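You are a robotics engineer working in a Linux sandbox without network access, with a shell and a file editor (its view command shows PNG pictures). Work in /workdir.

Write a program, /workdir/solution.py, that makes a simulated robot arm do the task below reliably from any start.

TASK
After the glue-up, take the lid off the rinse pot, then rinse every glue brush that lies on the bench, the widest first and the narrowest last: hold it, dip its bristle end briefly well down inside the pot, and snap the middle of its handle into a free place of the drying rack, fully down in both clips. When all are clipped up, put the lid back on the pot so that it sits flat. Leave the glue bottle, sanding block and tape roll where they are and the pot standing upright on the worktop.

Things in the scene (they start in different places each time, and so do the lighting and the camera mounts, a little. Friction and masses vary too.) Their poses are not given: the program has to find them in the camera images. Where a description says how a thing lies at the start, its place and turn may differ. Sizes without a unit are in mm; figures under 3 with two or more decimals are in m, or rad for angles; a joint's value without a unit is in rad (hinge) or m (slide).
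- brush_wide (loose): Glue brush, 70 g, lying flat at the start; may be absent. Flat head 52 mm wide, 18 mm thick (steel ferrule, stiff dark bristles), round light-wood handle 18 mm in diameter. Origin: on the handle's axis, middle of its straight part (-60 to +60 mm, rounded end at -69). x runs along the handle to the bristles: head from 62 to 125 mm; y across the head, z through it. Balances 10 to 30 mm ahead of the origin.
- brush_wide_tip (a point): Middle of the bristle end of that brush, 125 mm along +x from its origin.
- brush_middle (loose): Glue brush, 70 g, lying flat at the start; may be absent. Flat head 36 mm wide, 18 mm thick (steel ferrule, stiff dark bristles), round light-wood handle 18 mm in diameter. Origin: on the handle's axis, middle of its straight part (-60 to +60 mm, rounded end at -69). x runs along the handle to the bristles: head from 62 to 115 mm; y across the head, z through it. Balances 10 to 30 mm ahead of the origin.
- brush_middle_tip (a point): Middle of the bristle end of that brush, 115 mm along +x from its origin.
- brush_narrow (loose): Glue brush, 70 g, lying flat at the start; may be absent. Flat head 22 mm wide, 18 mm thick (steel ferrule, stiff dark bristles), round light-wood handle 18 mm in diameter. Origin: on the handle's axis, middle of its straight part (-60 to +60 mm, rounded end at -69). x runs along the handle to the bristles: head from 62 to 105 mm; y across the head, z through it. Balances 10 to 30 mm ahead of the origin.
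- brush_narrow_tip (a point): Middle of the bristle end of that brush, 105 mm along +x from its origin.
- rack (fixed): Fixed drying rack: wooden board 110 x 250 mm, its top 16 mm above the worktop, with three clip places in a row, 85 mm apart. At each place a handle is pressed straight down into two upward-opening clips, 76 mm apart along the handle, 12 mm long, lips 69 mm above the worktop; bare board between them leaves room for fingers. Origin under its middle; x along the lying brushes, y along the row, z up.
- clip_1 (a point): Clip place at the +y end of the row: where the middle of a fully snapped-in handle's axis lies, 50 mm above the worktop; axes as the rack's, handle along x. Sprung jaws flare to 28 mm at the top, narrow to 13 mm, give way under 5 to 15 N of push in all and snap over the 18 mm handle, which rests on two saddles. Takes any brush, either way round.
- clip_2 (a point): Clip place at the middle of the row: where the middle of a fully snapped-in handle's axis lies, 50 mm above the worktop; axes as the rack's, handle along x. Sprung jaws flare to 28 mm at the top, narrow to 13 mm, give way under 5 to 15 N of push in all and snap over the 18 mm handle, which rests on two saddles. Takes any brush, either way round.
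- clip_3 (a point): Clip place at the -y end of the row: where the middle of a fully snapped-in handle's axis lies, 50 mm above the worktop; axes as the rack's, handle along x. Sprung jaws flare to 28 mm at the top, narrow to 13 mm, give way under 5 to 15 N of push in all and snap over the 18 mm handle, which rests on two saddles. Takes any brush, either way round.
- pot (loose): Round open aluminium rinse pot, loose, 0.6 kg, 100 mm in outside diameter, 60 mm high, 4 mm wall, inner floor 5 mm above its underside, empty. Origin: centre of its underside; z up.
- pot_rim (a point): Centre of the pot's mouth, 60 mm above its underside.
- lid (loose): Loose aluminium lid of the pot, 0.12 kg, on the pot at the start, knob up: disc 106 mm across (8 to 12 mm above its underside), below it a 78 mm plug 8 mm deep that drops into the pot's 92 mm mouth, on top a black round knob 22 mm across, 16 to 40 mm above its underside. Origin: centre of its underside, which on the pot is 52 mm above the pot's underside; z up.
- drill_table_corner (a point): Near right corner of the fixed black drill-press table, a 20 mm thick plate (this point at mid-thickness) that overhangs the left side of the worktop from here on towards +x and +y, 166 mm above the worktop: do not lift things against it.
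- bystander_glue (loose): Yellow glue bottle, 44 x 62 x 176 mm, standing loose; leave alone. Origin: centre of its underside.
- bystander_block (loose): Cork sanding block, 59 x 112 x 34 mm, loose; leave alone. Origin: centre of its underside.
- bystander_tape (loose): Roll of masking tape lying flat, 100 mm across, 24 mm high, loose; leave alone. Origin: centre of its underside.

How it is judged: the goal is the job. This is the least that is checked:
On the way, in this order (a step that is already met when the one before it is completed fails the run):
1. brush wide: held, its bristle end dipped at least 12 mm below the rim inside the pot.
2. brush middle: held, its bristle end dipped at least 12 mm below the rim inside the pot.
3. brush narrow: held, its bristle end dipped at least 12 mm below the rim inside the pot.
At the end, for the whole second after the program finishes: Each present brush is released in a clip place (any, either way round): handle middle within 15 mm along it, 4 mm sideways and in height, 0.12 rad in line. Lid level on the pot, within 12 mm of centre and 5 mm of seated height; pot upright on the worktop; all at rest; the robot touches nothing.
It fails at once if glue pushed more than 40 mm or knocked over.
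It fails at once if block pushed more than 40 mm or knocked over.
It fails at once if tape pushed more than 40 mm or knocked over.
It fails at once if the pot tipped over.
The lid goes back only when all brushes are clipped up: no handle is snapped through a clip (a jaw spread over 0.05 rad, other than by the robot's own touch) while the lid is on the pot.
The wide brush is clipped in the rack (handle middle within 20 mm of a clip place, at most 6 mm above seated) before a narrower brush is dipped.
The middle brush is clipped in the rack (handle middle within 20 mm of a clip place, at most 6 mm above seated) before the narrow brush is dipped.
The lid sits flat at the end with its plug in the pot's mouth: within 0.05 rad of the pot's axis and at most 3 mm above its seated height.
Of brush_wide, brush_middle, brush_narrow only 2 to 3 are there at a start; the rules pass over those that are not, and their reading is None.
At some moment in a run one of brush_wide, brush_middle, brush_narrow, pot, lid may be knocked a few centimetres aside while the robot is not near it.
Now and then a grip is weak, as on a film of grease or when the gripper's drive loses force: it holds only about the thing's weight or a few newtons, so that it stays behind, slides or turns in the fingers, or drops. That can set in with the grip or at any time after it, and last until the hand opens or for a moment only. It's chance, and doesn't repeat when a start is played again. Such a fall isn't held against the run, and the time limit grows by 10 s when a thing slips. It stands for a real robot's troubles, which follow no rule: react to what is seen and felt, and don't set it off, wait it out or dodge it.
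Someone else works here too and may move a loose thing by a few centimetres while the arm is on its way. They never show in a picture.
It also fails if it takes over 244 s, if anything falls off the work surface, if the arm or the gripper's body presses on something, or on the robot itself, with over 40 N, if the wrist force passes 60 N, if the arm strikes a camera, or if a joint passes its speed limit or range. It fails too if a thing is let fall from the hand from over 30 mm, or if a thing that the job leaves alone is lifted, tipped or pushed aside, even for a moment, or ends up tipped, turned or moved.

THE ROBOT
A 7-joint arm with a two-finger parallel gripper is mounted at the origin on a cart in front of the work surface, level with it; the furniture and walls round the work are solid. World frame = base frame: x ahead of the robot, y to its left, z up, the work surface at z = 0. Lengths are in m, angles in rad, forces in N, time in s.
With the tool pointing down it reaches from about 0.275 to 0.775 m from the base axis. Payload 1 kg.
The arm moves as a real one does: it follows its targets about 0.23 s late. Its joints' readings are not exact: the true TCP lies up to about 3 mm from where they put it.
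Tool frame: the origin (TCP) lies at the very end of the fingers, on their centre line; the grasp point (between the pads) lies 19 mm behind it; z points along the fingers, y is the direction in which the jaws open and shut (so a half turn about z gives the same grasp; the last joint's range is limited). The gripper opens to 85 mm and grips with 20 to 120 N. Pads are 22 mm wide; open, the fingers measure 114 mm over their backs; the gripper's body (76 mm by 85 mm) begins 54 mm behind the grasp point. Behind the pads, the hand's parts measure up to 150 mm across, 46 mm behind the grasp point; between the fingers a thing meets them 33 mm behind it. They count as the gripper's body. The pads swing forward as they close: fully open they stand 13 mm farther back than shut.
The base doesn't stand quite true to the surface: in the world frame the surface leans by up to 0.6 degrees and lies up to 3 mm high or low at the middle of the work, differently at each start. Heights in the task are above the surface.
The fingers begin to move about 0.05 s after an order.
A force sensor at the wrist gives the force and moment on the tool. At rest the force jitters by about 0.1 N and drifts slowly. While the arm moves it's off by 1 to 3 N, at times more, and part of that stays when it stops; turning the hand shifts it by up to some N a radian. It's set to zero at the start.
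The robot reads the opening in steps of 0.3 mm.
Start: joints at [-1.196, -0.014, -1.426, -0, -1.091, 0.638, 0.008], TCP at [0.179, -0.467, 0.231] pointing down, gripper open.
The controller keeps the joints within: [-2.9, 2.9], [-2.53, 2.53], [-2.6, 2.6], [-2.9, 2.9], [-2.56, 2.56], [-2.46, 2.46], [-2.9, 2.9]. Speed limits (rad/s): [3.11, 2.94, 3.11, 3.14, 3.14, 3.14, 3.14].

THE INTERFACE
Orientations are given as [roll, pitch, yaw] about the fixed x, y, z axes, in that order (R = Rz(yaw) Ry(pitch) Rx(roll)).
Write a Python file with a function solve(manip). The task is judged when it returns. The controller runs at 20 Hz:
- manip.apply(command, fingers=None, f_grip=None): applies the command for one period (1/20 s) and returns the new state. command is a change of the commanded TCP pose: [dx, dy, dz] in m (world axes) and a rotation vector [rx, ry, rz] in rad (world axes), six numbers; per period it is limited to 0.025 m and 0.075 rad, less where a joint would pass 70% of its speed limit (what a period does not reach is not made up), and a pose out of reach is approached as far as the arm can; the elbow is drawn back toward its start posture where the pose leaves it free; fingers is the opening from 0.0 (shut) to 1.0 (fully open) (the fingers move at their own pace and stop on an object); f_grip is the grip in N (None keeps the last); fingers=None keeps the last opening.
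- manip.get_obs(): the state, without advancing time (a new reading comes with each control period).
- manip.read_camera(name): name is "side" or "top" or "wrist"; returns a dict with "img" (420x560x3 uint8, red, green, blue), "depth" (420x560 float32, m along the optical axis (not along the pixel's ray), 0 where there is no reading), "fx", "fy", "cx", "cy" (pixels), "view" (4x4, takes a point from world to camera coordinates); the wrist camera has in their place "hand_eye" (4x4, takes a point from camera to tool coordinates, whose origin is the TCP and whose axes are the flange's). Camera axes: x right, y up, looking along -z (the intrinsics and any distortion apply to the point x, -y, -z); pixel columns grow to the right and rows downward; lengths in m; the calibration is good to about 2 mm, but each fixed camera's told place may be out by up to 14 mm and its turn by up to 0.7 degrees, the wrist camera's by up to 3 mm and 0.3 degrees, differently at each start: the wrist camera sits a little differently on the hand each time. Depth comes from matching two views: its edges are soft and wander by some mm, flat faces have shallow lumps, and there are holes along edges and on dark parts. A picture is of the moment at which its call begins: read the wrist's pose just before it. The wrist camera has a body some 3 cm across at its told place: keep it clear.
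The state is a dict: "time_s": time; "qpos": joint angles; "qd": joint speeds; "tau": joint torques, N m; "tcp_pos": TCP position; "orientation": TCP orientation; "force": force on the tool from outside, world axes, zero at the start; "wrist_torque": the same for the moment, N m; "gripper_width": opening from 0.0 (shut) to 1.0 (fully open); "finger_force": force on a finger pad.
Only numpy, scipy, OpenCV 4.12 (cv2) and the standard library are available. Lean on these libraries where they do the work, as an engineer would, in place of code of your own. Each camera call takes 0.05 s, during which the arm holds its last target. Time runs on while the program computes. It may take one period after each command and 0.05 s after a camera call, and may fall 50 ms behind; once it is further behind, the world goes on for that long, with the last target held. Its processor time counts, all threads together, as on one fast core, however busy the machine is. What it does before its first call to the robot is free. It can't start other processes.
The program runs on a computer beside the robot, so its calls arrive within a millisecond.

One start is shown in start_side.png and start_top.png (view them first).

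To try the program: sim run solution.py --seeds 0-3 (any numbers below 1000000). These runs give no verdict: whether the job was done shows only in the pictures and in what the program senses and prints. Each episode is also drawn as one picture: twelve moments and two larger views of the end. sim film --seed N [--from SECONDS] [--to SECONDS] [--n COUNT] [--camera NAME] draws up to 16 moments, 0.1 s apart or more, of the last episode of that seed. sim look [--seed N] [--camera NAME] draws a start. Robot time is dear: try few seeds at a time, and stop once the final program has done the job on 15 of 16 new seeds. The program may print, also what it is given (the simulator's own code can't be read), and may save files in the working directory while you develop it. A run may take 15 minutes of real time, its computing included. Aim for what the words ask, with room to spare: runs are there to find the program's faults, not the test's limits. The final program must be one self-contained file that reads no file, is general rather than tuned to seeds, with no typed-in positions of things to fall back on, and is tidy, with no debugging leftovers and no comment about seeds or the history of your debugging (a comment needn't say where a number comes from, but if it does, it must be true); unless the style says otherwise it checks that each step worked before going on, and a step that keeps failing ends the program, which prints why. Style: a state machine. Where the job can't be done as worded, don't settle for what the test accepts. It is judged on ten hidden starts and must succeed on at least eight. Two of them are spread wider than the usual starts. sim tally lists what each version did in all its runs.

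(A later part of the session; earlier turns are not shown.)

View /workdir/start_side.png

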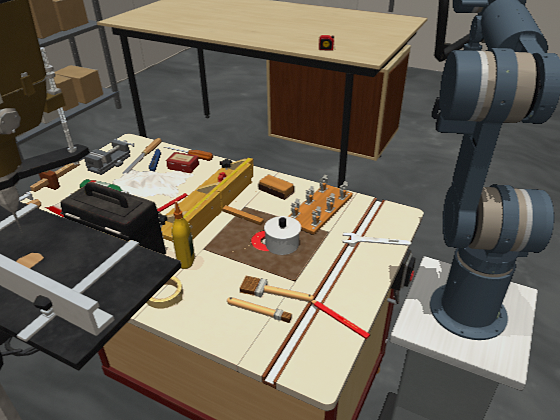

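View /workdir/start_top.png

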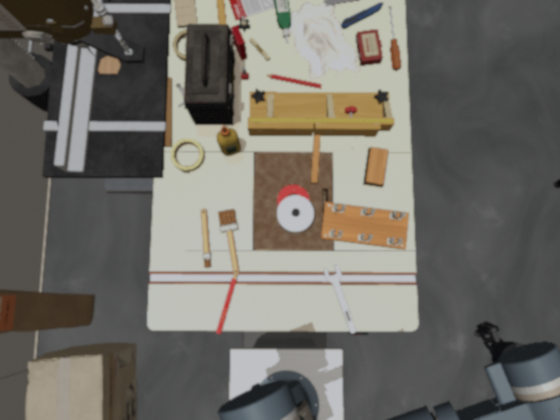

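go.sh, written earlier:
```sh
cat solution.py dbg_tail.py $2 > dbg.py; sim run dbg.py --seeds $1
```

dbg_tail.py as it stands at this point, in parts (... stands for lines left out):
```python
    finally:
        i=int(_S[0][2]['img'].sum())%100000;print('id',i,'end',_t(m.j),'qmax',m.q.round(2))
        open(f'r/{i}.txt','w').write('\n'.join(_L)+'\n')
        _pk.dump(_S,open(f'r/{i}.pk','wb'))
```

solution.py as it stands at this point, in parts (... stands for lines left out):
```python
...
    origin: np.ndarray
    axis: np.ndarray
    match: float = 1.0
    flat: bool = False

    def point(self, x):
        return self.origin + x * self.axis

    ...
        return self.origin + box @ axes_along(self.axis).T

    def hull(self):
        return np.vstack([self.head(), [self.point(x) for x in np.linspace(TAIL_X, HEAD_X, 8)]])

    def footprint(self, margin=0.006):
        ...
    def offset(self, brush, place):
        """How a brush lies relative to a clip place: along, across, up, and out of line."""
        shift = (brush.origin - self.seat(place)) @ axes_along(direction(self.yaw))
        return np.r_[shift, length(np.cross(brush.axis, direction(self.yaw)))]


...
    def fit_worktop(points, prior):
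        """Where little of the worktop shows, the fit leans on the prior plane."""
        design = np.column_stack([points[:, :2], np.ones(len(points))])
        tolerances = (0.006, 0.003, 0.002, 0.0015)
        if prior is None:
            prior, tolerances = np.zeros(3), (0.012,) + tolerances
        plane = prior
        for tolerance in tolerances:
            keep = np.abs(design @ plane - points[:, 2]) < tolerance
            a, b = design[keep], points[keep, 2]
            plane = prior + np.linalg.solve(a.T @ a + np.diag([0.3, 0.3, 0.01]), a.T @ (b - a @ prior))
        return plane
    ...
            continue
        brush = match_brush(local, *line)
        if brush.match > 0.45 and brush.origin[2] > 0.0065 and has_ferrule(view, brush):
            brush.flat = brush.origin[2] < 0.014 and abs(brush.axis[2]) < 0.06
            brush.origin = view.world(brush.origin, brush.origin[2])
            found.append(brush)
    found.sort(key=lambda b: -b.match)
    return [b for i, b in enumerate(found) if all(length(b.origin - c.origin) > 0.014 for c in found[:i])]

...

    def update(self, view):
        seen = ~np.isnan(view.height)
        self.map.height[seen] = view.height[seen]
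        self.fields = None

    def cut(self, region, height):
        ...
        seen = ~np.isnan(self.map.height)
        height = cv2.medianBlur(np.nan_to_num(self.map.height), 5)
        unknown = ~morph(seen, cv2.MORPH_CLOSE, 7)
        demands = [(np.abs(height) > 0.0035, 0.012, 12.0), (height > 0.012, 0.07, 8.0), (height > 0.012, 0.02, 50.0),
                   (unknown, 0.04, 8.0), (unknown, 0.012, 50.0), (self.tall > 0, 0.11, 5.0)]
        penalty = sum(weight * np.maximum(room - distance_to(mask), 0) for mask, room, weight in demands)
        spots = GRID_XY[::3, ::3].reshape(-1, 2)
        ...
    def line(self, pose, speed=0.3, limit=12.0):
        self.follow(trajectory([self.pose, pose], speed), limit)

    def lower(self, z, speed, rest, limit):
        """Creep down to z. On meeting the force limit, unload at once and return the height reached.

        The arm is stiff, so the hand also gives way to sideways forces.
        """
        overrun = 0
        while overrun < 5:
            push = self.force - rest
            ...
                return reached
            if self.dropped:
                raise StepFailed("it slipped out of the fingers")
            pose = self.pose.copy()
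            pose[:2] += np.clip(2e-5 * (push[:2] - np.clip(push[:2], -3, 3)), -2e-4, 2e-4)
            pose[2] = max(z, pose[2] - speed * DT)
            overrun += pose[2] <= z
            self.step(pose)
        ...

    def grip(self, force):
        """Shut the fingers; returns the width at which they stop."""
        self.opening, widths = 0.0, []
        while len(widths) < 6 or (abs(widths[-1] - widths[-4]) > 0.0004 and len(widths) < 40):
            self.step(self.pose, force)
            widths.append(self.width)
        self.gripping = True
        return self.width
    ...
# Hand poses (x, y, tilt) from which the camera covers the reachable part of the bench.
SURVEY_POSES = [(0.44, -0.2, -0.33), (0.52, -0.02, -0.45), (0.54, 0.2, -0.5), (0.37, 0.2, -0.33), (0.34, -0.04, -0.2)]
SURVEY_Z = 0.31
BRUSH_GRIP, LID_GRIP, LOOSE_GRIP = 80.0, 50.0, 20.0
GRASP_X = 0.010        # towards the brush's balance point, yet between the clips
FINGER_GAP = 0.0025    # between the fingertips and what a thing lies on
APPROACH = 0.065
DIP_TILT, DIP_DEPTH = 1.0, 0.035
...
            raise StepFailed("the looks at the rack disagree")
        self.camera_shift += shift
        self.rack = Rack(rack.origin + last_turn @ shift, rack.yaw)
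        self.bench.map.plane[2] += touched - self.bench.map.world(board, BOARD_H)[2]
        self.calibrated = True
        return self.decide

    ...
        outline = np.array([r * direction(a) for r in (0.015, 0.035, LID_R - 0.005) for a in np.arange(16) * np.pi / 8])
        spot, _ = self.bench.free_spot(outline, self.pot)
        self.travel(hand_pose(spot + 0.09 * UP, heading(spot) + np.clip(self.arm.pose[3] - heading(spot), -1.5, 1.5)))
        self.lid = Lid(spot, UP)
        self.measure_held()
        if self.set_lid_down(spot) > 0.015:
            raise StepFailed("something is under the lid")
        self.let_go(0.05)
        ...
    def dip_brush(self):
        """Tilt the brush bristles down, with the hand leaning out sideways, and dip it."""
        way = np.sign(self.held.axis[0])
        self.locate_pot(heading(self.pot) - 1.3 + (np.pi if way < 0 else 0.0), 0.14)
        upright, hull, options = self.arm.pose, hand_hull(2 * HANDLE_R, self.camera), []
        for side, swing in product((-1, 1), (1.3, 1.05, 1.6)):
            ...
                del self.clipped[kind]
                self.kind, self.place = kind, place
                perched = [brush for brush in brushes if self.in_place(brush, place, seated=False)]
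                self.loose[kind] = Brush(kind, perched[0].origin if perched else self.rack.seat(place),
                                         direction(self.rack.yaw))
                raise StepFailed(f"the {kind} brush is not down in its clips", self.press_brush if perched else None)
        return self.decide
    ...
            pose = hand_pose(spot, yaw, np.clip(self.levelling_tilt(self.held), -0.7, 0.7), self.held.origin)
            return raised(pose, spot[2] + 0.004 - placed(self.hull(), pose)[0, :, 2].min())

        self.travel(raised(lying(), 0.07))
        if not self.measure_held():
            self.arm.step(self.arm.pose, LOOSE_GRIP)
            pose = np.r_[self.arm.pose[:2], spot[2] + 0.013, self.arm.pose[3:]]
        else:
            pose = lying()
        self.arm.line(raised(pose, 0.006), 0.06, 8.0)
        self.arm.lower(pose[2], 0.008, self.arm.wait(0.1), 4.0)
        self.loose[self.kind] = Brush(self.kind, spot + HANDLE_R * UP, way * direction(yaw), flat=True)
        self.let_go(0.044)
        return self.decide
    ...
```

```bash
cd /workdir; cat > f.sh <<'E'
cp $(sim film --seed $1 --from $2 --to $3 --n ${4:-12} --camera ${5:-side} | grep -o '/work.*png') ${6:-a}.png
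E
sh f.sh 0 42 48.6 16 wrist
cat > ed.py <<'E'
def edit(*pairs,f='/workdir/solution.py'):
    s=open(f).read()
    for a,b in zip(pairs[::2],pairs[1::2]):
        assert s.count(a)==1,(s.count(a),a)
        s=s.replace(a,b)
    open(f,'w').write(s)
E
python3 - <<'E'
from ed import edit
edit('''    flat: bool = False

''','''    height: float = HANDLE_R    # of the origin above the worktop

    @property
    def flat(self):
        return self.height < 0.014 and abs(self.axis[2]) < 0.06

''','''            brush.flat = brush.origin[2] < 0.014 and abs(brush.axis[2]) < 0.06
            brush.origin = view.world(brush.origin, brush.origin[2])
            found.append(brush)
''','''            found.append(replace(brush, origin=view.world(brush.origin, brush.origin[2]), height=brush.origin[2]))
''',", flat=True)",")",
"np.r_[shift, length(np.cross","np.r_[shift[:2], brush.height - SEAT_H, length(np.cross",
'''Brush(kind, perched[0].origin if perched else self.rack.seat(place),
                                         direction(self.rack.yaw))''','''(replace(perched[0], kind=kind) if perched else
                                    Brush(kind, self.rack.seat(place), direction(self.rack.yaw), height=SEAT_H))''',
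'''        tolerances = (0.006, 0.003, 0.002, 0.0015)
        if prior is None:
            prior, tolerances = np.zeros(3), (0.012,) + tolerances
''','''        if prior is None:
            prior, tolerances = np.zeros(3), (0.012, 0.006, 0.003, 0.002, 0.0015)
        else:
            counts, edges = np.histogram(points[:, 2] - design @ prior, 18, (-0.009, 0.009))
            prior, tolerances = prior + edges[counts.argmax()] * UP, (0.004, 0.002, 0.0015)
''',
'''        self.map.height[seen] = view.height[seen]
''','''        self.map.height[seen], self.map.plane = view.height[seen], view.plane
''',
'''        self.bench.map.plane[2] += touched - self.bench.map.world(board, BOARD_H)[2]
''','''        self.bench.map.plane = self.view.plane + (touched - board[2]) * UP
''',
'''[(np.abs(height) > 0.0035, 0.012, 12.0), (height > 0.012, 0.07, 8.0), (height > 0.012, 0.02, 50.0),
                   (unknown, 0.04, 8.0), (unknown, 0.012, 50.0), (self.tall > 0, 0.11, 5.0)]''',
'''[(height < -0.0035, 0.008, 15.0), (height > 0.0035, 0.014, 80.0), (height > 0.012, 0.06, 8.0),
                   (unknown, 0.05, 8.0), (unknown, 0.014, 80.0), (self.tall > 0, 0.11, 5.0)]''',
"np.linspace(TAIL_X, HEAD_X, 8)","np.linspace(TAIL_X, HEAD_X, 12)",
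'''            self.step(self.pose, force)
            widths''','''            self.step(self.yielded(self.force - rest), force)
            widths''',
'''        self.opening, widths = 0.0, []''','''        self.opening, widths, rest = 0.0, [], self.force''',
'''            pose = self.pose.copy()
            pose[:2] += np.clip(2e-5 * (push[:2] - np.clip(push[:2], -3, 3)), -2e-4, 2e-4)
''','''            pose = self.yielded(push * [1, 1, 0])
''',
'''    def lower(self, z, speed, rest, limit):
        """Creep down to z. On meeting the force limit, unload at once and return the height reached.

        The arm is stiff, so the hand also gives way to sideways forces.
        """
''','''    def yielded(self, push):
        """The present target, moved a little to give way to a force; the arm itself is stiff."""
        return self.pose + np.r_[np.clip(2e-5 * (push - np.clip(push, -3, 3)), -3e-4, 3e-4), 0.0, 0.0]

    def lower(self, z, speed, rest, limit):
        """Creep down to z. On meeting the force limit, unload at once and return the height reached."""
''',
"80.0, 50.0, 20.0","55.0, 50.0, 20.0","FINGER_GAP = 0.0025","FINGER_GAP = 0.0015",
'''        self.lid = Lid(spot, UP)
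        self.measure_held()
        if self.set_lid_down(spot)''','''        self.lid = Lid(self.look().world(spot), UP)
        self.measure_held()
        if self.set_lid_down(self.lid.origin)''',
'''        self.travel(raised(lying(), 0.07))
''','''        self.travel(raised(lying(), 0.07))
        spot = self.look().world(spot)
''',"else 0.0), 0.14)","else 0.0), 0.16)")
edit("_pk.dump(_S,","_pk.dump([(n,o,{**c,'img':cv2.imencode('.jpg',c['img'],[1,97])[1],'depth':cv2.imencode('.png',np.clip(c['depth']*5000,0,65535).astype('u2'))[1]}) for n,o,c in _S[:160]],",
"_F=[]\n","_F=[]\n_w(Arm,'grip',lambda s,r,a:_L.append(f'   grip w {r:.4f} dF {(_F[-1]-_F[-14]).round(1)} max {abs(np.array(_F[-14:])-_F[-14]).max(0).round(1)}'))\n",f='dbg_tail.py')
E
cat > ld.py <<'E'
from solution import *
import pickle
np.set_printoptions(suppress=True,precision=4,linewidth=160)
def load(i):
    return [(o,{**c,'img':cv2.imdecode(c['img'],1),'depth':cv2.imdecode(c['depth'],-1).astype('f4')/5000}) for n,o,c in pickle.load(open(f'r/{i}.pk','rb'))]
def show(S,idx,holding=False):
    R=[]
    for k in idx:
        s=Shot(*S[k],np.zeros(3));m=HeightMap.from_shot(s,None,holding)
        h=cv2.applyColorMap(np.clip((np.nan_to_num(m.height)+.01)/.1*255,0,255).astype('u1'),cv2.COLORMAP_TURBO);h[np.isnan(m.height)]=0
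        z=(s.points@s.rotation.T+s.position)[...,2];d=cv2.applyColorMap(np.clip((z+.01)/.16*255,0,255).astype('u1'),cv2.COLORMAP_TURBO);d[~s.valid]=0
        R.append(np.vstack([S[k][1]['img'][...,::-1],d,cv2.resize(h[::-1,::-1],(560,397))]))
    cv2.imwrite('m.png',np.hstack(R))
E
rm r/*; time sh go.sh 104,113,116,117; for f in r/*.txt; do echo $f; cut -c1-190 $f | grep -v 'held.*True'; done
```

View /workdir/a.png

```text
seed 104: ran (126.55 s, 3.25 s of it while the program computed)
  peaks (forces smoothed over 0.04 s; joint_speed as a share of its limit): {'wrist_N': 20.53, 'joint_speed': 0.51}; upsets: ['brush_wide knocked at 25.2 s']
  printed:
       [('narrow', [0.42, 0.169, 0.009], 0.92), ('wide', [0.503, 0.255, 0.009], 0.89), ('middle', [0.566, 0.321, 0.009], 0.79)]
    51.2 s, dip_brush: the open pot is not in view
    66.6 s, dip_brush: the open pot is not in view
    78.9 s, grasp_brush: it has shifted in the fingers
    94.1 s, dip_brush: the open pot is not in view
    109.4 s, dip_brush: the open pot is not in view
    124.8 s, dip_brush: the open pot is not in view
    Stopped: dip_brush keeps failing (the open pot is not in view).
    id 69518 end 124.8 qmax [1.2  0.69 2.27 0.26 1.41 1.07 2.53]
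seed 113: ran (247.85 s, 11.9 s of it while the program computed)
  peaks (forces smoothed over 0.04 s; joint_speed as a share of its limit): {'wrist_N': 18.05, 'joint_speed': 0.51}
  printed:
       [('middle', [0.454, 0.149, 0.015], 0.91), ('narrow', [0.403, 0.247, 0.015], 0.9), ('wide', [0.418, 0.319, 0.015], 0.88)]
    26.5 s, grasp_lid: it slipped out of the fingers
    45.9 s, grasp_brush: it slipped out of the fingers
    55.6 s, dip_brush: the open pot is not in view
    139.4 s, check_clip: the narrow brush is not down in its clips
       [('narrow', [0.552, -0.251, 0.037], 0.5)]
       [('narrow', [0.54, -0.154, 0.051], 0.72)]
       [('narrow', [0.541, -0.154, 0.051], 0.7)]
    177.8 s, survey: a brush is missing
       [('narrow', [0.541, -0.154, 0.051], 0.69)]
       [('narrow', [0.54, -0.154, 0.051], 0.69)]
    206.9 s, survey: a brush is missing
       [('narrow', [0.54, -0.154, 0.051], 0.71)]
       [('narrow', [0.54, -0.154, 0.051], 0.7)]
       [('narrow', [0.54, -0.154, 0.051], 0.72)]
       [('narrow', [0.541, -0.154, 0.051], 0.71)]
    Stopped before decide: out of time.
    id 26262 end 245.1 qmax [1.2  0.76 2.06 0.78 1.38 1.14 2.26]
seed 116: ran (134.8 s, 2.7 s of it while the program computed)
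  peaks (forces smoothed over 0.04 s; joint_speed as a share of its limit): {'wrist_N': 17.73, 'joint_speed': 0.52}; upsets: ['pot knocked at 41.0 s']
  printed:
       [('wide', [0.615, 0.308, 0.011], 0.88), ('middle', [0.418, 0.248, 0.01], 0.87)]
    93.2 s, grasp_brush: it slipped out of the fingers
    Done: rinsed and clipped up wide, middle; the lid is back on the pot.
    id 4628 end 133.1 qmax [1.2  0.77 2.05 0.84 1.38 1.07 2.61]
seed 117: ran (250.69 s, 16.44 s of it while the program computed)
  peaks (forces smoothed over 0.04 s; joint_speed as a share of its limit): {'wrist_N': 16.19, 'joint_speed': 0.51}; upsets: ['brush_middle was moved 29 mm at 22.3 s', 'brush_middle knocked at 64.6 s']
  printed:
       [('narrow', [0.419, 0.341, 0.011], 0.9), ('middle', [0.409, 0.245, 0.01], 0.88)]
    39.7 s, grasp_brush: it slipped out of the fingers
    92.0 s, check_clip: the narrow brush is not down in its clips
       [('narrow', [0.518, -0.144, 0.048], 0.7)]
       [('narrow', [0.517, -0.144, 0.049], 0.71)]
       [('narrow', [0.516, -0.144, 0.049], 0.69)]
       [('narrow', [0.517, -0.144, 0.049], 0.72)]
       [('narrow', [0.518, -0.144, 0.049], 0.72)]
       [('narrow', [0.516, -0.144, 0.048], 0.7)]
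       [('narrow', [0.518, -0.144, 0.049], 0.71)]
       [('narrow', [0.517, -0.144, 0.049], 0.71)]
       [('narrow', [0.518, -0.144, 0.049], 0.72)]
       [('narrow', [0.518, -0.144, 0.049], 0.72)]
       [('narrow', [0.517, -0.144, 0.049], 0.71)]
       [('narrow', [0.518, -0.144, 0.049], 0.69)]
       [('narrow', [0.518, -0.144, 0.049], 0.71)]
       [('narrow', [0.518, -0.144, 0.049], 0.71)]
       [('narrow', [0.518, -0.144, 0.049], 0.72)]
       [('narrow', [0.516, -0.144, 0.049], 0.7)]
       [('narrow', [0.518, -0.144, 0.049], 0.71)]
    Stopped before decide: out of time.
    id 76947 end 247.9 qmax [1.2  0.74 1.89 0.79 1.38 1.02 2.26]
seed 104 drawn, picture: /workdir/pics/film_19_104.png
seed 113 drawn, picture: /workdir/pics/film_19_113.png
seed 116 drawn, picture: /workdir/pics/film_19_116.png
seed 117 drawn, picture: /workdir/pics/film_19_117.png
4 run
r/26262.txt
8.6 == survey ok None
   lower 0.0069 maxF [1.3 0.6 5.9] endF [-1.1  0.5  5.9] dxy [0. 0.]
20.9 == calibrate ok None
shift [-0.0034  0.0003  0.0013] Rack(origin=array([ 0.5437, -0.156 ,  0.0017]), yaw=np.float64(0.04235768295287418))
22.3 lid #8 Lid(origin=array([0.532 , 0.0528, 0.0537]), axis=array([ 0.0045, -0.0048,  1.    ])) h 0.05160283741456577
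22.3 grasp (array([0.532 , 0.0527, 0.0697, 0.0212, 0.    ]), 0.05, np.True_) Lid(origin=array([0.532 , 0.0528, 0.0537]), axis=array([ 0.0045, -0.0048,  1.    ]))
   grip w 0.0202 dF [ 0.3 -0.1  2.1] max [ 2.3  2.1 13.4]
26.5 == recover ok wide
27.7 lid #10 Lid(origin=array([0.5288, 0.0524, 0.0535]), axis=array([ 0.0042, -0.0041,  1.    ])) h 0.051624015587197536
27.7 grasp (array([0.5288, 0.0524, 0.0695, 0.0106, 0.    ]), 0.05, np.True_) Lid(origin=array([0.5288, 0.0524, 0.0535]), axis=array([ 0.0042, -0.0041,  1.    ]))
   grip w 0.0202 dF [-2.  -1.1 13.6] max [ 2.4  2.9 13.6]
32.0 == grasp_lid ok wide
   lower None maxF [0.5 0.6 0.7] endF [-0.1  0.2 -0.1] dxy [0. 0.]
   lower 0.0036 maxF [0.6 0.8 4.5] endF [-0.1 -0.4  4.1] dxy [0. 0.]
38.3 lid down -0.0004 at [ 0.382  -0.012   0.0021]
39.4 == park_lid ok wide
39.4 grasp (array([ 0.4274,  0.3171,  0.0043, -0.168 ,  0.    ]), 0.044, np.True_) Brush(kind='wide', origin=array([0.4176, 0.3188, 0.0153]), axis=array([ 0.9859, -0.1672,  0.0034]), match=n
41.7 grasp (array([ 0.4239,  0.3176,  0.0045, -0.1747,  0.    ]), 0.044, np.True_) Brush(kind='wide', origin=array([0.4141, 0.3193, 0.0121]), axis=array([ 0.9848, -0.1738, -0.0021]), match=n
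   grip w 0.0157 dF [-0.3 -0.1 -0.2] max [ 3.3  1.9 15.7]
46.8 == recover ok wide
46.8 grasp (array([ 0.4338,  0.3154,  0.0046, -0.1747,  0.    ]), 0.044, np.True_) Brush(kind='wide', origin=array([0.4239, 0.3172, 0.0031]), axis=array([ 0.9848, -0.1738, -0.003 ]), match=1
48.0 grasp (array([ 0.4208,  0.3143,  0.0045, -0.181 ,  0.    ]), 0.044, np.True_) Brush(kind='wide', origin=array([0.4109, 0.3161, 0.0121]), axis=array([ 0.9837, -0.1801,  0.0008]), match=n
   grip w 0.0157 dF [-2.  -0.9 15.1] max [ 2.8  1.3 15.5]
52.4 == grasp_brush ok wide
55.6 == recover ok wide
   lower None maxF [0.6 0.5 0.6] endF [-0.3 -0.4 -0.5] dxy [0. 0.]
62.4 == lay_brush_down ok wide
62.4 grasp (array([ 0.406 , -0.196 ,  0.0029, -1.5708,  0.    ]), 0.044, np.True_) Brush(kind='wide', origin=array([ 0.406 , -0.186 ,  0.0104]), axis=array([ 0., -1.,  0.]), match=1.0, heigh
63.6 grasp (array([ 0.4057, -0.1969,  0.0027,  1.5692,  0.    ]), 0.044, np.True_) Brush(kind='wide', origin=array([ 0.4057, -0.1869,  0.0103]), axis=array([-0.0016, -1.    , -0.0007]), matc
   grip w 0.0157 dF [-1.3  1.8 18.1] max [ 2.6  2.4 18.3]
70.9 == grasp_brush ok wide
72.9 pot [0.5327 0.0507 0.0026]
79.4 == dip_brush ok wide
   lower None maxF [1.6 3.2 5.5] endF [ 1.  -3.   0.5] dxy [ 0. -0.] Fz [ 0  0  0  0  0  0 -1 -1  0  0  2  3  5  5  4  3  2  1  0]
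   lower 0.0032 maxF [ 3.9  4.6 15.7] endF [-3.8 -0.9 15.7] dxy [ 0.     -0.0003] Fz [ 0  0  0 -1 -1 -1 -1 -2 -2 -3 -2 -2 -1  1  5  9 11 14 16 16]
88.5 == clip_brush ok wide
   place 2 #40 wide 0.60 [ 0.0048  0.0005 -0.0003  0.0028] True
89.9 == check_clip ok wide
89.9 grasp (array([0.443 , 0.1477, 0.0048, 0.0465, 0.    ]), 0.044, np.True_) Brush(kind='middle', origin=array([0.448 , 0.1479, 0.0114]), axis=array([ 0.9989,  0.0465, -0.    ]), match=np.f
92.0 grasp (array([0.4448, 0.147 , 0.004 , 0.0534, 0.    ]), 0.044, np.True_) Brush(kind='middle', origin=array([0.4498, 0.1473, 0.0116]), axis=array([ 0.9986,  0.0534, -0.    ]), match=np.f
   grip w 0.0157 dF [-1.5 -0.3 16.4] max [ 2.9  0.6 16.9]
96.3 == grasp_brush ok middle
98.6 pot [0.5315 0.0538 0.002 ]
104.9 == dip_brush ok middle
   lower None maxF [1.6 3.5 5.9] endF [ 1.6 -3.   0.1] dxy [ 0. -0.] Fz [0 0 0 0 0 0 0 0 0 2 3 4 6 6 4 3 2 1 0]
   lower 0.0037 maxF [ 5.   4.  16.7] endF [-5.  -2.1 16.6] dxy [-0.     -0.0002] Fz [ 0  0 -1 -1 -1 -1 -2 -2 -2 -2 -1  1  3  8 11 14 17 16 17]
113.2 == clip_brush ok middle
   place 2 #52 wide 0.58 [ 0.0045  0.0005 -0.0003  0.0049] True
   place 0 #52 middle 0.74 [ 0.0017 -0.0017 -0.0003  0.0017] True
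114.5 == check_clip ok middle
114.5 grasp (array([0.4099, 0.2473, 0.0053, 0.1056, 0.    ]), 0.044, np.True_) Brush(kind='narrow', origin=array([0.3999, 0.2462, 0.0122]), axis=array([ 0.9944,  0.1054, -0.0009]), match=np.
116.9 grasp (array([0.4095, 0.2472, 0.0043, 0.1045, 0.    ]), 0.044, np.True_) Brush(kind='narrow', origin=array([0.3995, 0.2462, 0.0119]), axis=array([ 0.9945,  0.1043, -0.0012]), match=np.
   grip w 0.0157 dF [-1.4  0.  15.8] max [ 3.2  1.1 16.3]
121.1 == grasp_brush ok narrow
123.3 pot [0.5313 0.0536 0.002 ]
129.7 == dip_brush ok narrow
   lower None maxF [1.2 3.6 5.7] endF [ 0.7 -3.4  0.2] dxy [ 0. -0.] Fz [0 0 0 0 0 0 0 0 0 2 3 4 6 5 5 3 2 1 0]
   lower 0.0035 maxF [ 4.5  3.8 16.1] endF [-4.4 -1.7 15.8] dxy [-0.     -0.0002] Fz [ 0  0  0 -1 -1 -2 -1 -2 -2 -2 -1  0  2  6  9 12 15 16 16]
138.2 == clip_brush ok narrow
   place 2 #64 wide 0.59 [ 0.0042  0.0004 -0.0003  0.0065] True
   place 0 #64 middle 0.75 [ 0.0008 -0.0017 -0.0003  0.0022] True
139.4 == recover ok narrow
139.4 grasp (array([ 0.5537, -0.1555,  0.0407,  0.0424,  0.    ]), 0.044, np.True_) Brush(kind='narrow', origin=array([ 0.5437, -0.156 ,  0.0517]), axis=array([0.9991, 0.0423, 0.    ]), matc
   place 2 #65 wide 0.76 [ 0.0037  0.0005 -0.0003  0.0081] True
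   place 0 #65 middle 0.73 [ 0.002  -0.0013 -0.0002  0.002 ] True
140.4 == grasp_brush ok narrow
   place 0 #70 middle 0.83 [-0.0004  0.0006 -0.0003  0.001 ] True
   place 2 #70 wide 0.80 [ 0.0017  0.0003 -0.0005  0.0036] True
   place 2 #70 wide 0.50 [ 0.0041 -0.01   -0.0135  0.0944] False
147.8 == survey ok narrow
147.8 grasp (array([ 0.541 , -0.2506,  0.0272, -0.0077,  0.0803]), 0.044, np.True_) Brush(kind='narrow', origin=array([ 0.5518, -0.2507,  0.0374]), axis=array([-0.9968,  0.0077,  0.0802]), m
   place 2 #71 wide 0.78 [ 0.0046 -0.0007 -0.0002  0.0038] True
   place 0 #71 middle 0.72 [ 0.0027 -0.0027 -0.0002  0.0057] True
150.0 grasp (array([ 0.5517, -0.1573,  0.0409,  0.0431,  0.0033]), 0.044, np.True_) Brush(kind='narrow', origin=array([ 0.5417, -0.1577,  0.052 ]), axis=array([ 0.9991,  0.043 , -0.0033]), m
   place 2 #72 wide 0.76 [ 0.0029  0.0004 -0.0003  0.0039] True
   place 0 #72 middle 0.74 [ 0.0019 -0.0015 -0.0002  0.0027] True
151.3 == grasp_brush ok narrow
   place 0 #77 middle 0.84 [ 0.0011  0.0005 -0.0002  0.0063] True
   place 2 #77 wide 0.80 [ 0.0038  0.0002 -0.0004  0.0034] True
   place 2 #77 wide 0.76 [ 0.003   0.0002 -0.0004  0.0042] True
   place 0 #77 middle 0.72 [ 0.0016 -0.0018 -0.0003  0.0013] True
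   place 0 #77 middle 0.74 [ 0.0001  0.0007 -0.0002  0.0032] True
158.6 == survey ok narrow
158.6 grasp (array([ 0.55  , -0.1539,  0.0401,  0.0387,  0.0033]), 0.044, np.True_) Brush(kind='narrow', origin=array([ 0.54  , -0.1543,  0.0512]), axis=array([ 0.9992,  0.0387, -0.0033]), m
   place 0 #78 middle 0.74 [ 0.0019 -0.0011 -0.0002  0.0028] True
   place 2 #78 wide 0.72 [ 0.0027  0.0006 -0.0003  0.0056] True
160.8 == grasp_brush ok narrow
   place 0 #83 middle 0.83 [ 0.0004  0.0007 -0.0002  0.0032] True
   place 2 #83 wide 0.80 [ 0.0027  0.0002 -0.0004  0.0038] True
   place 2 #83 wide 0.75 [ 0.0029  0.0001 -0.0004  0.0048] True
   place 0 #83 middle 0.72 [ 0.0017 -0.0016 -0.0002  0.0047] True
   place 0 #83 middle 0.73 [-0.0003  0.001  -0.0002  0.0045] True
168.2 == survey ok narrow
168.2 grasp (array([ 0.551 , -0.1535,  0.0401,  0.0331,  0.0055]), 0.044, np.True_) Brush(kind='narrow', origin=array([ 0.541 , -0.1538,  0.0512]), axis=array([ 0.9994,  0.0331, -0.0055]), m
   place 0 #84 middle 0.73 [ 0.0018 -0.0011 -0.0002  0.0016] True
   place 2 #84 wide 0.73 [ 0.0028  0.0007 -0.0003  0.0062] True
170.4 == grasp_brush ok narrow
   place 0 #89 middle 0.82 [ 0.0001  0.0006 -0.0003  0.0015] True
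   place 2 #89 wide 0.80 [ 0.0027  0.0001 -0.0004  0.0007] True
   place 2 #89 wide 0.75 [ 0.0036  0.0001 -0.0004  0.0007] True
   place 0 #89 middle 0.72 [ 0.0017 -0.0019 -0.0003  0.0061] True
   place 0 #89 middle 0.73 [-0.0011  0.0009 -0.0003  0.0029] True
   place 2 #89 wide 0.55 [ 0.0004  0.0016 -0.0004  0.0164] True
177.8 == recover ok narrow
177.8 grasp (array([ 0.551 , -0.1535,  0.0401,  0.0331,  0.0055]), 0.044, np.True_) Brush(kind='narrow', origin=array([ 0.541 , -0.1538,  0.0512]), axis=array([ 0.9994,  0.0331, -0.0055]), m
   place 0 #90 middle 0.73 [-0.0003 -0.0012 -0.0002  0.0039] True
   place 2 #90 wide 0.72 [ 0.0044  0.0007 -0.0003  0.0009] True
180.2 == grasp_brush ok narrow
   place 0 #95 middle 0.82 [-0.0001  0.0006 -0.0003  0.0038] True
   place 2 #95 wide 0.80 [ 0.0025  0.0002 -0.0005  0.0035] True
   place 2 #95 wide 0.75 [ 0.0026  0.0001 -0.0005  0.0032] True
   place 0 #95 middle 0.71 [ 0.002  -0.002  -0.0004  0.002 ] True
   place 0 #95 middle 0.74 [-0.0001  0.0009 -0.0004  0.0045] True
187.5 == survey ok narrow
187.5 grasp (array([ 0.5507, -0.1539,  0.0401,  0.0424,  0.0056]), 0.044, np.True_) Brush(kind='narrow', origin=array([ 0.5408, -0.1543,  0.0512]), axis=array([ 0.9991,  0.0423, -0.0056]), m
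   place 2 #96 wide 0.74 [ 0.0026  0.0005 -0.0003  0.0037] True
   place 0 #96 middle 0.74 [ 0.0018 -0.0012 -0.0002  0.0048] True
189.8 == grasp_brush ok narrow
   place 0 #101 middle 0.83 [-0.0001  0.0006 -0.0003  0.0066] True
   place 2 #101 wide 0.79 [ 0.0027  0.0004 -0.0004  0.0017] True
   place 2 #101 wide 0.75 [ 0.0015  0.0003 -0.0004  0.0017] True
   place 0 #101 middle 0.69 [ 0.0019 -0.002  -0.0003  0.0048] True
   place 0 #101 middle 0.73 [ 0.      0.0009 -0.0003  0.005 ] True
197.2 == survey ok narrow
197.2 grasp (array([ 0.5503, -0.1536,  0.0401,  0.0326,  0.0035]), 0.044, np.True_) Brush(kind='narrow', origin=array([ 0.5403, -0.1539,  0.0511]), axis=array([ 0.9995,  0.0326, -0.0035]), m
   place 0 #102 middle 0.73 [ 0.0019 -0.0009 -0.0001  0.0048] True
   place 2 #102 wide 0.72 [ 0.0027  0.0005 -0.0003  0.0027] True
199.4 == grasp_brush ok narrow
   place 0 #107 middle 0.84 [ 0.0001  0.0004 -0.0001  0.003 ] True
   place 2 #107 wide 0.80 [ 0.004   0.0003 -0.0004  0.0044] True
   place 2 #107 wide 0.75 [ 0.0035  0.0003 -0.0004  0.0018] True
   place 0 #107 middle 0.71 [ 0.0018 -0.0017 -0.0003  0.0102] True
   place 0 #107 middle 0.74 [ 0.001   0.0008 -0.0001  0.0051] True
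   place 2 #107 wide 0.54 [ 0.0017  0.0021 -0.0004  0.0444] True
206.9 == recover ok narrow
206.9 grasp (array([ 0.5503, -0.1536,  0.0401,  0.0326,  0.0035]), 0.044, np.True_) Brush(kind='narrow', origin=array([ 0.5403, -0.1539,  0.0511]), axis=array([ 0.9995,  0.0326, -0.0035]), m
   place 0 #108 middle 0.73 [ 0.0018 -0.0012 -0.0003  0.0036] True
   place 2 #108 wide 0.72 [ 0.0039  0.0006 -0.0003  0.0036] True
209.1 == grasp_brush ok narrow
   place 0 #113 middle 0.83 [-0.0001  0.0005 -0.0003  0.0052] True
   place 2 #113 wide 0.79 [ 0.0027  0.0004 -0.0004  0.0026] True
< truncated lines 213-325 >
...p (array([ 0.304 ,  0.062 ,  0.0023, -1.5708,  0.    ]), 0.044, np.True_) Brush(kind='wide', origin=array([0.304 , 0.072 , 0.0099]), axis=array([ 0., -1.,  0.]), match=1.0, height=0
59.2 grasp (array([ 0.3035,  0.0619,  0.0016, -1.5726,  0.    ]), 0.044, np.True_) Brush(kind='wide', origin=array([0.3035, 0.0719, 0.0093]), axis=array([-0.0018, -1.    , -0.0022]), match=n
   grip w 0.0157 dF [ 0.2 -0.8 20.3] max [ 2.9  0.8 20.5]
63.5 == grasp_brush ok wide
66.6 == recover ok wide
   lower None maxF [0.4 0.6 0.5] endF [0.2 0.  0.1] dxy [0. 0.]
73.3 == lay_brush_down ok wide
73.3 grasp (array([ 0.304 ,  0.056 ,  0.0023, -1.5708,  0.    ]), 0.044, np.True_) Brush(kind='wide', origin=array([0.304 , 0.066 , 0.0099]), axis=array([ 0., -1.,  0.]), match=1.0, height=0
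74.6 grasp (array([ 0.3038,  0.056 ,  0.0016, -1.5636,  0.    ]), 0.044, np.True_) Brush(kind='wide', origin=array([0.3037, 0.066 , 0.0093]), axis=array([ 0.0072, -1.    , -0.0014]), match=n
   grip w 0.0157 dF [ 0.7  0.2 -0.7] max [ 2.4  0.6 20.2]
78.9 held #39 False [-0.0109  0.     -0.0082] [0.9944 0.     0.1056] ff 55 w 0.0157 q [ 0.2 -0.5 -2.2 -0.  -1.3  0.2  1.8]
79.9 == recover ok wide
   lower None maxF [0.3 0.5 0.6] endF [ 0.1 -0.2 -0.1] dxy [0. 0.]
85.4 == lay_brush_down ok wide
85.4 grasp (array([ 0.304 ,  0.056 ,  0.0021, -1.5708,  0.    ]), 0.044, np.True_) Brush(kind='wide', origin=array([0.304 , 0.066 , 0.0097]), axis=array([ 0., -1.,  0.]), match=1.0, height=0
86.7 grasp (array([ 0.3031,  0.0561,  0.0016, -1.5796,  0.    ]), 0.044, np.True_) Brush(kind='wide', origin=array([0.3032, 0.0661, 0.0092]), axis=array([-0.0089, -1.    ,  0.0004]), match=n
   grip w 0.0157 dF [-0.5 -0.3 20.5] max [ 3.3  0.5 20.7]
91.0 == grasp_brush ok wide
94.1 == recover ok wide
   lower None maxF [0.5 0.5 0.8] endF [ 0.1  0.  -0.2] dxy [0. 0.]
100.7 == lay_brush_down ok wide
100.7 grasp (array([ 0.304 ,  0.062 ,  0.0021, -1.5708,  0.    ]), 0.044, np.True_) Brush(kind='wide', origin=array([0.304 , 0.072 , 0.0097]), axis=array([ 0., -1.,  0.]), match=1.0, height=
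102.0 grasp (array([ 0.3034,  0.0621,  0.0016, -1.5799,  0.    ]), 0.044, np.True_) Brush(kind='wide', origin=array([0.3034, 0.0721, 0.0093]), axis=array([-0.0091, -1.    , -0.0001]), match=
   grip w 0.0157 dF [-1.  -0.8 20.4] max [ 4.1  1.  20.8]
106.4 == grasp_brush ok wide
109.4 == recover ok wide
   lower None maxF [0.5 0.4 0.6] endF [-0.2 -0.1  0.2] dxy [0. 0.]
116.1 == lay_brush_down ok wide
116.1 grasp (array([ 0.304 ,  0.056 ,  0.0023, -1.5708,  0.    ]), 0.044, np.True_) Brush(kind='wide', origin=array([0.304 , 0.066 , 0.0099]), axis=array([ 0., -1.,  0.]), match=1.0, height=
117.4 grasp (array([ 0.3037,  0.056 ,  0.0015, -1.5631,  0.    ]), 0.044, np.True_) Brush(kind='wide', origin=array([0.3037, 0.066 , 0.0092]), axis=array([ 0.0077, -1.    , -0.0033]), match=
   grip w 0.0157 dF [-1.1 -1.3 20.8] max [ 2.8  1.3 20.8]
121.7 == grasp_brush ok wide
r/76947.txt
8.5 == survey ok None
   lower 0.0111 maxF [1.3 0.7 6.5] endF [-1.   0.7  6.3] dxy [0. 0.]
20.4 == calibrate ok None
shift [-0.0012  0.0006 -0.0024] Rack(origin=array([ 0.5174, -0.1456, -0.0004]), yaw=np.float64(-0.06593549647604284))
21.7 lid #8 Lid(origin=array([0.557 , 0.0622, 0.0527]), axis=array([ 0.0014, -0.0123,  0.9999])) h 0.051882099904010104
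21.7 grasp (array([ 0.557 ,  0.062 ,  0.0687, -0.033 ,  0.    ]), 0.05, np.True_) Lid(origin=array([0.557 , 0.0622, 0.0527]), axis=array([ 0.0014, -0.0123,  0.9999]))
   grip w 0.0202 dF [-2.1 -1.4 12.5] max [ 2.1  1.5 12.6]
25.9 == grasp_lid ok middle
   lower None maxF [0.6 0.7 0.6] endF [ 0.   0.4 -0.2] dxy [0. 0.]
   lower 0.0037 maxF [1.5 1.1 7.3] endF [-1.5 -0.8  7.3] dxy [0. 0.]
32.1 lid down -0.0003 at [0.424  0.156  0.0017]
33.2 == park_lid ok middle
33.2 grasp (array([ 0.4189,  0.2441,  0.004 , -0.0971,  0.    ]), 0.044, np.False_) Brush(kind='middle', origin=array([0.4089, 0.2451, 0.0102]), axis=array([ 0.9953, -0.097 , -0.0015]), matc
34.7 grasp (array([ 0.4339,  0.2694,  0.0037, -0.0922,  0.    ]), 0.044, np.True_) Brush(kind='middle', origin=array([0.4239, 0.2703, 0.0112]), axis=array([ 0.9958, -0.0921, -0.0008]), match
35.5 grasp (array([ 0.4315,  0.2695,  0.0036, -0.1056,  0.    ]), 0.044, np.True_) Brush(kind='middle', origin=array([0.4215, 0.2706, 0.0112]), axis=array([ 0.9944, -0.1054, -0.0008]), match
   grip w 0.0157 dF [ 0.3 -0.2 -0.4] max [ 3.1  1.8 16.3]
40.6 == recover ok middle
40.6 grasp (array([ 0.4414,  0.2682,  0.004 , -0.1057,  0.    ]), 0.044, np.True_) Brush(kind='middle', origin=array([0.4314, 0.2693, 0.0025]), axis=array([ 0.9944, -0.1055, -0.0018]), match
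41.7 grasp (array([ 0.428 ,  0.2678,  0.0036, -0.1161,  0.    ]), 0.044, np.True_) Brush(kind='middle', origin=array([0.4181, 0.2689, 0.0112]), axis=array([ 0.9933, -0.1158,  0.0015]), match
   grip w 0.0157 dF [-2.  -1.9 16. ] max [ 3.3  2.9 16.2]
46.1 == grasp_brush ok middle
48.1 pot [0.5556 0.0637 0.0008]
54.4 == dip_brush ok middle
   lower None maxF [1.3 3.1 6.2] endF [ 1.1 -3.1 -0. ] dxy [ 0. -0.] Fz [0 0 0 0 0 0 0 0 0 2 3 5 6 6 5 4 2 1 0]
   lower 0.0037 maxF [ 5.5  4.2 15.8] endF [-5.1 -2.1 15.8] dxy [-0.0001 -0.0001] Fz [ 0  0  0 -1 -1 -1 -1 -1 -1 -1 -1  1  3  7 10 13 16 15 16]
63.7 == clip_brush ok middle
   place 2 #28 middle 0.74 [-0.0026  0.0003 -0.      0.0018] True
65.1 == check_clip ok middle
65.1 grasp (array([0.412 , 0.3399, 0.0062, 0.0033, 0.    ]), 0.044, np.True_) Brush(kind='narrow', origin=array([0.422 , 0.3399, 0.0119]), axis=array([-1.    , -0.0033,  0.    ]), match=np.f
67.8 grasp (array([0.4079, 0.339 , 0.0041, 0.0157, 0.    ]), 0.044, np.True_) Brush(kind='narrow', origin=array([0.4179, 0.3392, 0.0117]), axis=array([-0.9999, -0.0157, -0.0021]), match=np.f
   grip w 0.0157 dF [-1.6 -1.1 15.2] max [ 2.8  1.8 15.6]
72.2 == grasp_brush ok narrow
75.5 pot [0.5561 0.0616 0.0014]
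82.0 == dip_brush ok narrow
   lower None maxF [0.9 2.8 6.3] endF [ 0.8 -2.8 -0. ] dxy [0. 0.] Fz [0 1 0 0 0 0 0 1 2 2 4 5 6 5 5 3 2 1 0]
   lower 0.0041 maxF [ 5.1  3.8 16.2] endF [-5.  -0.5 16. ] dxy [-0. -0.] Fz [ 0 -1  0  0 -1 -1 -1 -2 -1 -1  1  4  9 12 15 16 16]
90.8 == clip_brush ok narrow
   place 2 #40 middle 0.73 [-0.002   0.0005  0.      0.0026] True
92.0 == recover ok narrow
92.0 grasp (array([ 0.5274, -0.1463,  0.0386, -0.0659,  0.    ]), 0.044, np.True_) Brush(kind='narrow', origin=array([ 0.5174, -0.1456,  0.0496]), axis=array([ 0.9978, -0.0659,  0.    ]), ma
   place 2 #41 middle 0.74 [-0.0036  0.0005 -0.      0.0041] True
93.0 == grasp_brush ok narrow
   place 2 #46 middle 0.77 [-0.0027  0.     -0.0001  0.0053] True
   place 2 #46 middle 0.74 [-0.0022  0.     -0.0001  0.0035] True
   place 2 #46 middle 0.53 [-0.0039  0.0018 -0.      0.0123] True
100.2 == survey ok narrow
100.2 grasp (array([ 0.5079, -0.1437,  0.0375, -0.0565, -0.0027]), 0.044, np.True_) Brush(kind='narrow', origin=array([ 0.5178, -0.1442,  0.0485]), axis=array([-0.9984,  0.0565, -0.0027]), m
   place 2 #47 middle 0.74 [-0.0019  0.0001  0.      0.0016] True
102.3 == grasp_brush ok narrow
   place 2 #52 middle 0.78 [-0.0017  0.0002 -0.0001  0.0035] True
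   place 2 #52 middle 0.74 [-0.0028  0.0003 -0.0001  0.0072] True
   place 2 #52 middle 0.51 [-0.0041  0.0022 -0.0002  0.0131] True
109.6 == survey ok narrow
109.6 grasp (array([ 0.507 , -0.1436,  0.0376, -0.0626, -0.0029]), 0.044, np.True_) Brush(kind='narrow', origin=array([ 0.5169, -0.1442,  0.0486]), axis=array([-0.998 ,  0.0625, -0.0029]), m
   place 2 #53 middle 0.71 [-0.002   0.     -0.      0.0047] True
111.6 == grasp_brush ok narrow
   place 2 #58 middle 0.79 [-0.0025  0.0003 -0.0001  0.0049] True
   place 2 #58 middle 0.76 [-0.0019  0.0003 -0.0001  0.004 ] True
   place 2 #58 middle 0.52 [-0.0052  0.002  -0.      0.0081] True
118.8 == survey ok narrow
118.8 grasp (array([ 0.5058, -0.1433,  0.0376, -0.0645, -0.0028]), 0.044, np.True_) Brush(kind='narrow', origin=array([ 0.5158, -0.144 ,  0.0486]), axis=array([-0.9979,  0.0644, -0.0028]), m
   place 2 #59 middle 0.73 [-0.0037 -0.     -0.0001  0.0086] True
120.8 == grasp_brush ok narrow
   place 2 #64 middle 0.78 [-0.0019  0.0001 -0.      0.0031] True
   place 2 #64 middle 0.76 [-0.0032  0.0002 -0.      0.0079] True
   place 2 #64 middle 0.52 [-0.0039  0.0019 -0.0002  0.0081] True
127.9 == survey ok narrow
127.9 grasp (array([ 0.507 , -0.1435,  0.0376, -0.0664, -0.0024]), 0.044, np.True_) Brush(kind='narrow', origin=array([ 0.517 , -0.1442,  0.0486]), axis=array([-0.9978,  0.0663, -0.0024]), m
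   place 2 #65 middle 0.74 [-0.0027  0.0001  0.      0.0031] True
130.0 == grasp_brush ok narrow
   place 2 #70 middle 0.77 [-0.003   0.0004 -0.0001  0.0063] True
   place 2 #70 middle 0.74 [-0.0032  0.0004 -0.0001  0.0063] True
   place 2 #70 middle 0.51 [-0.0059  0.0022 -0.0002  0.0159] True
137.2 == survey ok narrow
137.2 grasp (array([ 0.5077, -0.1434,  0.0376, -0.06  , -0.0031]), 0.044, np.True_) Brush(kind='narrow', origin=array([ 0.5176, -0.144 ,  0.0486]), axis=array([-0.9982,  0.06  , -0.0031]), m
   place 2 #71 middle 0.74 [-0.002   0.0001  0.      0.0038] True
139.3 == grasp_brush ok narrow
   place 2 #76 middle 0.78 [-0.003   0.0003 -0.0001  0.0047] True
   place 2 #76 middle 0.74 [-0.003   0.0003 -0.0001  0.0086] True
   place 2 #76 middle 0.52 [-0.0041  0.0023 -0.0001  0.0198] True
146.4 == survey ok narrow
146.4 grasp (array([ 0.5062, -0.1435,  0.0375, -0.0604, -0.0037]), 0.044, np.True_) Brush(kind='narrow', origin=array([ 0.5162, -0.1441,  0.0485]), axis=array([-0.9982,  0.0603, -0.0037]), m
   place 2 #77 middle 0.74 [-0.0021  0.0001 -0.0001  0.0024] True
148.4 == grasp_brush ok narrow
   place 2 #82 middle 0.77 [-0.0021  0.0003 -0.0001  0.0047] True
   place 2 #82 middle 0.74 [-0.0038  0.0003 -0.0001  0.0082] True
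   place 2 #82 middle 0.54 [-0.0049  0.0023 -0.      0.0172] True
155.5 == survey ok narrow
155.5 grasp (array([ 0.5076, -0.1435,  0.0377, -0.0594, -0.0034]), 0.044, np.True_) Brush(kind='narrow', origin=array([ 0.5175, -0.1441,  0.0487]), axis=array([-0.9982,  0.0593, -0.0034]), m
   place 2 #83 middle 0.75 [-0.0028 -0.     -0.      0.0044] True
157.6 == grasp_brush ok narrow
   place 2 #88 middle 0.77 [-0.0033  0.0003 -0.0001  0.0023] True
   place 2 #88 middle 0.75 [-0.0038  0.0003 -0.0001  0.0021] True
   place 2 #88 middle 0.53 [-0.0054  0.0017 -0.0003  0.0042] True
164.7 == survey ok narrow
164.7 grasp (array([ 0.507 , -0.1437,  0.0376, -0.0593, -0.003 ]), 0.044, np.True_) Brush(kind='narrow', origin=array([ 0.517 , -0.1442,  0.0486]), axis=array([-0.9982,  0.0593, -0.003 ]), m
   place 2 #89 middle 0.72 [-0.0023 -0.      0.      0.0025] True
166.7 == grasp_brush ok narrow
   place 2 #94 middle 0.78 [-0.0035  0.0003 -0.0001  0.0105] True
   place 2 #94 middle 0.76 [-0.0027  0.0003 -0.0001  0.0113] True
   place 2 #94 middle 0.51 [-0.0051  0.0022 -0.0001  0.0264] True
173.8 == survey ok narrow
173.8 grasp (array([ 0.5081, -0.1436,  0.0376, -0.0553, -0.0007]), 0.044, np.True_) Brush(kind='narrow', origin=array([ 0.5181, -0.1442,  0.0486]), axis=array([-0.9985,  0.0553, -0.0007]), m
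   place 2 #95 middle 0.73 [-0.0018 -0.0001  0.      0.0064] True
175.9 == grasp_brush ok narrow
   place 2 #100 middle 0.77 [-0.003   0.0003 -0.0001  0.0089] True
   place 2 #100 middle 0.75 [-0.0028  0.0002 -0.0001  0.0109] True
   place 2 #100 middle 0.52 [-0.0041  0.0022 -0.0003  0.0178] True
183.1 == survey ok narrow
183.1 grasp (array([ 0.508 , -0.1439,  0.0376, -0.0542, -0.0034]), 0.044, np.True_) Brush(kind='narrow', origin=array([ 0.518 , -0.1444,  0.0486]), axis=array([-0.9985,  0.0542, -0.0034]), m
   place 2 #101 middle 0.73 [-0.0027  0.     -0.0001  0.0032] True
185.2 == grasp_brush ok narrow
   place 2 #106 middle 0.78 [-0.003   0.0004 -0.0001  0.0098] True
   place 2 #106 middle 0.75 [-0.003   0.0005 -0.0001  0.011 ] True
   place 2 #106 middle 0.52 [-0.0038  0.0018 -0.0003  0.0049] True
192.4 == survey ok narrow
192.4 grasp (array([ 0.5073, -0.1437,  0.0376, -0.0554, -0.0043]), 0.044, np.True_) Brush(kind='narrow', origin=array([ 0.5172, -0.1442,  0.0486]), axis=array([-0.9985,  0.0553, -0.0043]), m
   place 2 #107 middle 0.73 [-0.0039  0.0002 -0.0001  0.008 ] True
194.4 == grasp_brush ok narrow
   place 2 #112 middle 0.78 [-0.0021  0.0004 -0.0001  0.0042] True
   place 2 #112 middle 0.75 [-0.0019  0.0004 -0.0001  0.0057] True
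   place 2 #112 middle 0.53 [-0.0041  0.0018 -0.0002  0.0042] True
201.6 == survey ok narrow
201.6 grasp (array([ 0.508 , -0.1437,  0.0376, -0.0555, -0.0038]), 0.044, np.True_) Brush(kind='narrow', origin=array([ 0.5179, -0.1443,  0.0486]), axis=array([-0.9985,  0.0555, -0.0038]), m
   place 2 #113 middle 0.73 [-0.0036 -0.     -0.      0.0037] True
203.7 == grasp_brush ok narrow
   place 2 #118 middle 0.78 [-0.0026  0.0003 -0.0001  0.0095] True
   place 2 #118 middle 0.75 [-0.0024  0.0003 -0.0001  0.0105] True
   place 2 #118 middle 0.54 [-0.005   0.0024 -0.0004  0.0156] True
210.9 == survey ok narrow
210.9 grasp (array([ 0.5076, -0.1439,  0.0376, -0.0629, -0.0037]), 0.044, np.True_) Brush(kind='narrow', origin=array([ 0.5175, -0.1445,  0.0487]), axis=array([-0.998 ,  0.0629, -0.0037]), m
   place 2 #119 middle 0.74 [-0.0036 -0.     -0.      0.0018] True
212.9 == grasp_brush ok narrow
   place 2 #124 middle 0.77 [-0.0015  0.0003 -0.      0.0035] True
   place 2 #124 middle 0.75 [-0.0028  0.0003 -0.      0.0047] True
   place 2 #124 middle 0.52 [-0.0044  0.0021 -0.0004  0.0148] True
220.1 == survey ok narrow
220.1 grasp (array([ 0.508 , -0.1436,  0.0376, -0.0564, -0.0033]), 0.044, np.True_) Brush(kind='narrow', origin=array([ 0.5179, -0.1442,  0.0486]), axis=array([-0.9984,  0.0563, -0.0033]), m
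   place 2 #125 middle 0.74 [-0.0036  0.0001 -0.      0.0069] True
222.3 == grasp_brush ok narrow
   place 2 #130 middle 0.77 [-0.0027  0.0003 -0.0001  0.006 ] True
   place 2 #130 middle 0.75 [-0.0019  0.0003 -0.0001  0.0065] True
   place 2 #130 middle 0.53 [-0.0051  0.0025 -0.0001  0.0212] True
229.3 == survey ok narrow
229.3 grasp (array([ 0.508 , -0.1435,  0.0376, -0.0594, -0.0026]), 0.044, np.True_) Brush(kind='narrow', origin=array([ 0.518 , -0.1441,  0.0486]), axis=array([-0.9982,  0.0594, -0.0026]), m
   place 2 #131 middle 0.75 [-0.002   0.0003 -0.0001  0.0034] True
231.4 == grasp_brush ok narrow
   place 2 #136 middle 0.77 [-0.0019  0.0004 -0.0001  0.0044] True
   place 2 #136 middle 0.75 [-0.0029  0.0003 -0.0001  0.0091] True
   place 2 #136 middle 0.52 [-0.0037  0.0023 -0.0002  0.0132] True
238.6 == survey ok narrow
238.6 grasp (array([ 0.5063, -0.1436,  0.0376, -0.0587, -0.0033]), 0.044, np.True_) Brush(kind='narrow', origin=array([ 0.5162, -0.1441,  0.0486]), axis=array([-0.9983,  0.0586, -0.0033]), m
   place 2 #137 middle 0.74 [-0.0035  0.0001 -0.0001  0.0035] True
240.7 == grasp_brush ok narrow
   place 2 #142 middle 0.76 [-0.0037  0.0005 -0.0001  0.0022] True
   place 2 #142 middle 0.74 [-0.0029  0.0005 -0.0001  0.005 ] True
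   place 2 #142 middle 0.51 [-0.004   0.0022 -0.0002  0.0149] True
247.9 == survey ok narrow

real	6m8.317s
user	0m0.021s
sys	0m0.009s
```

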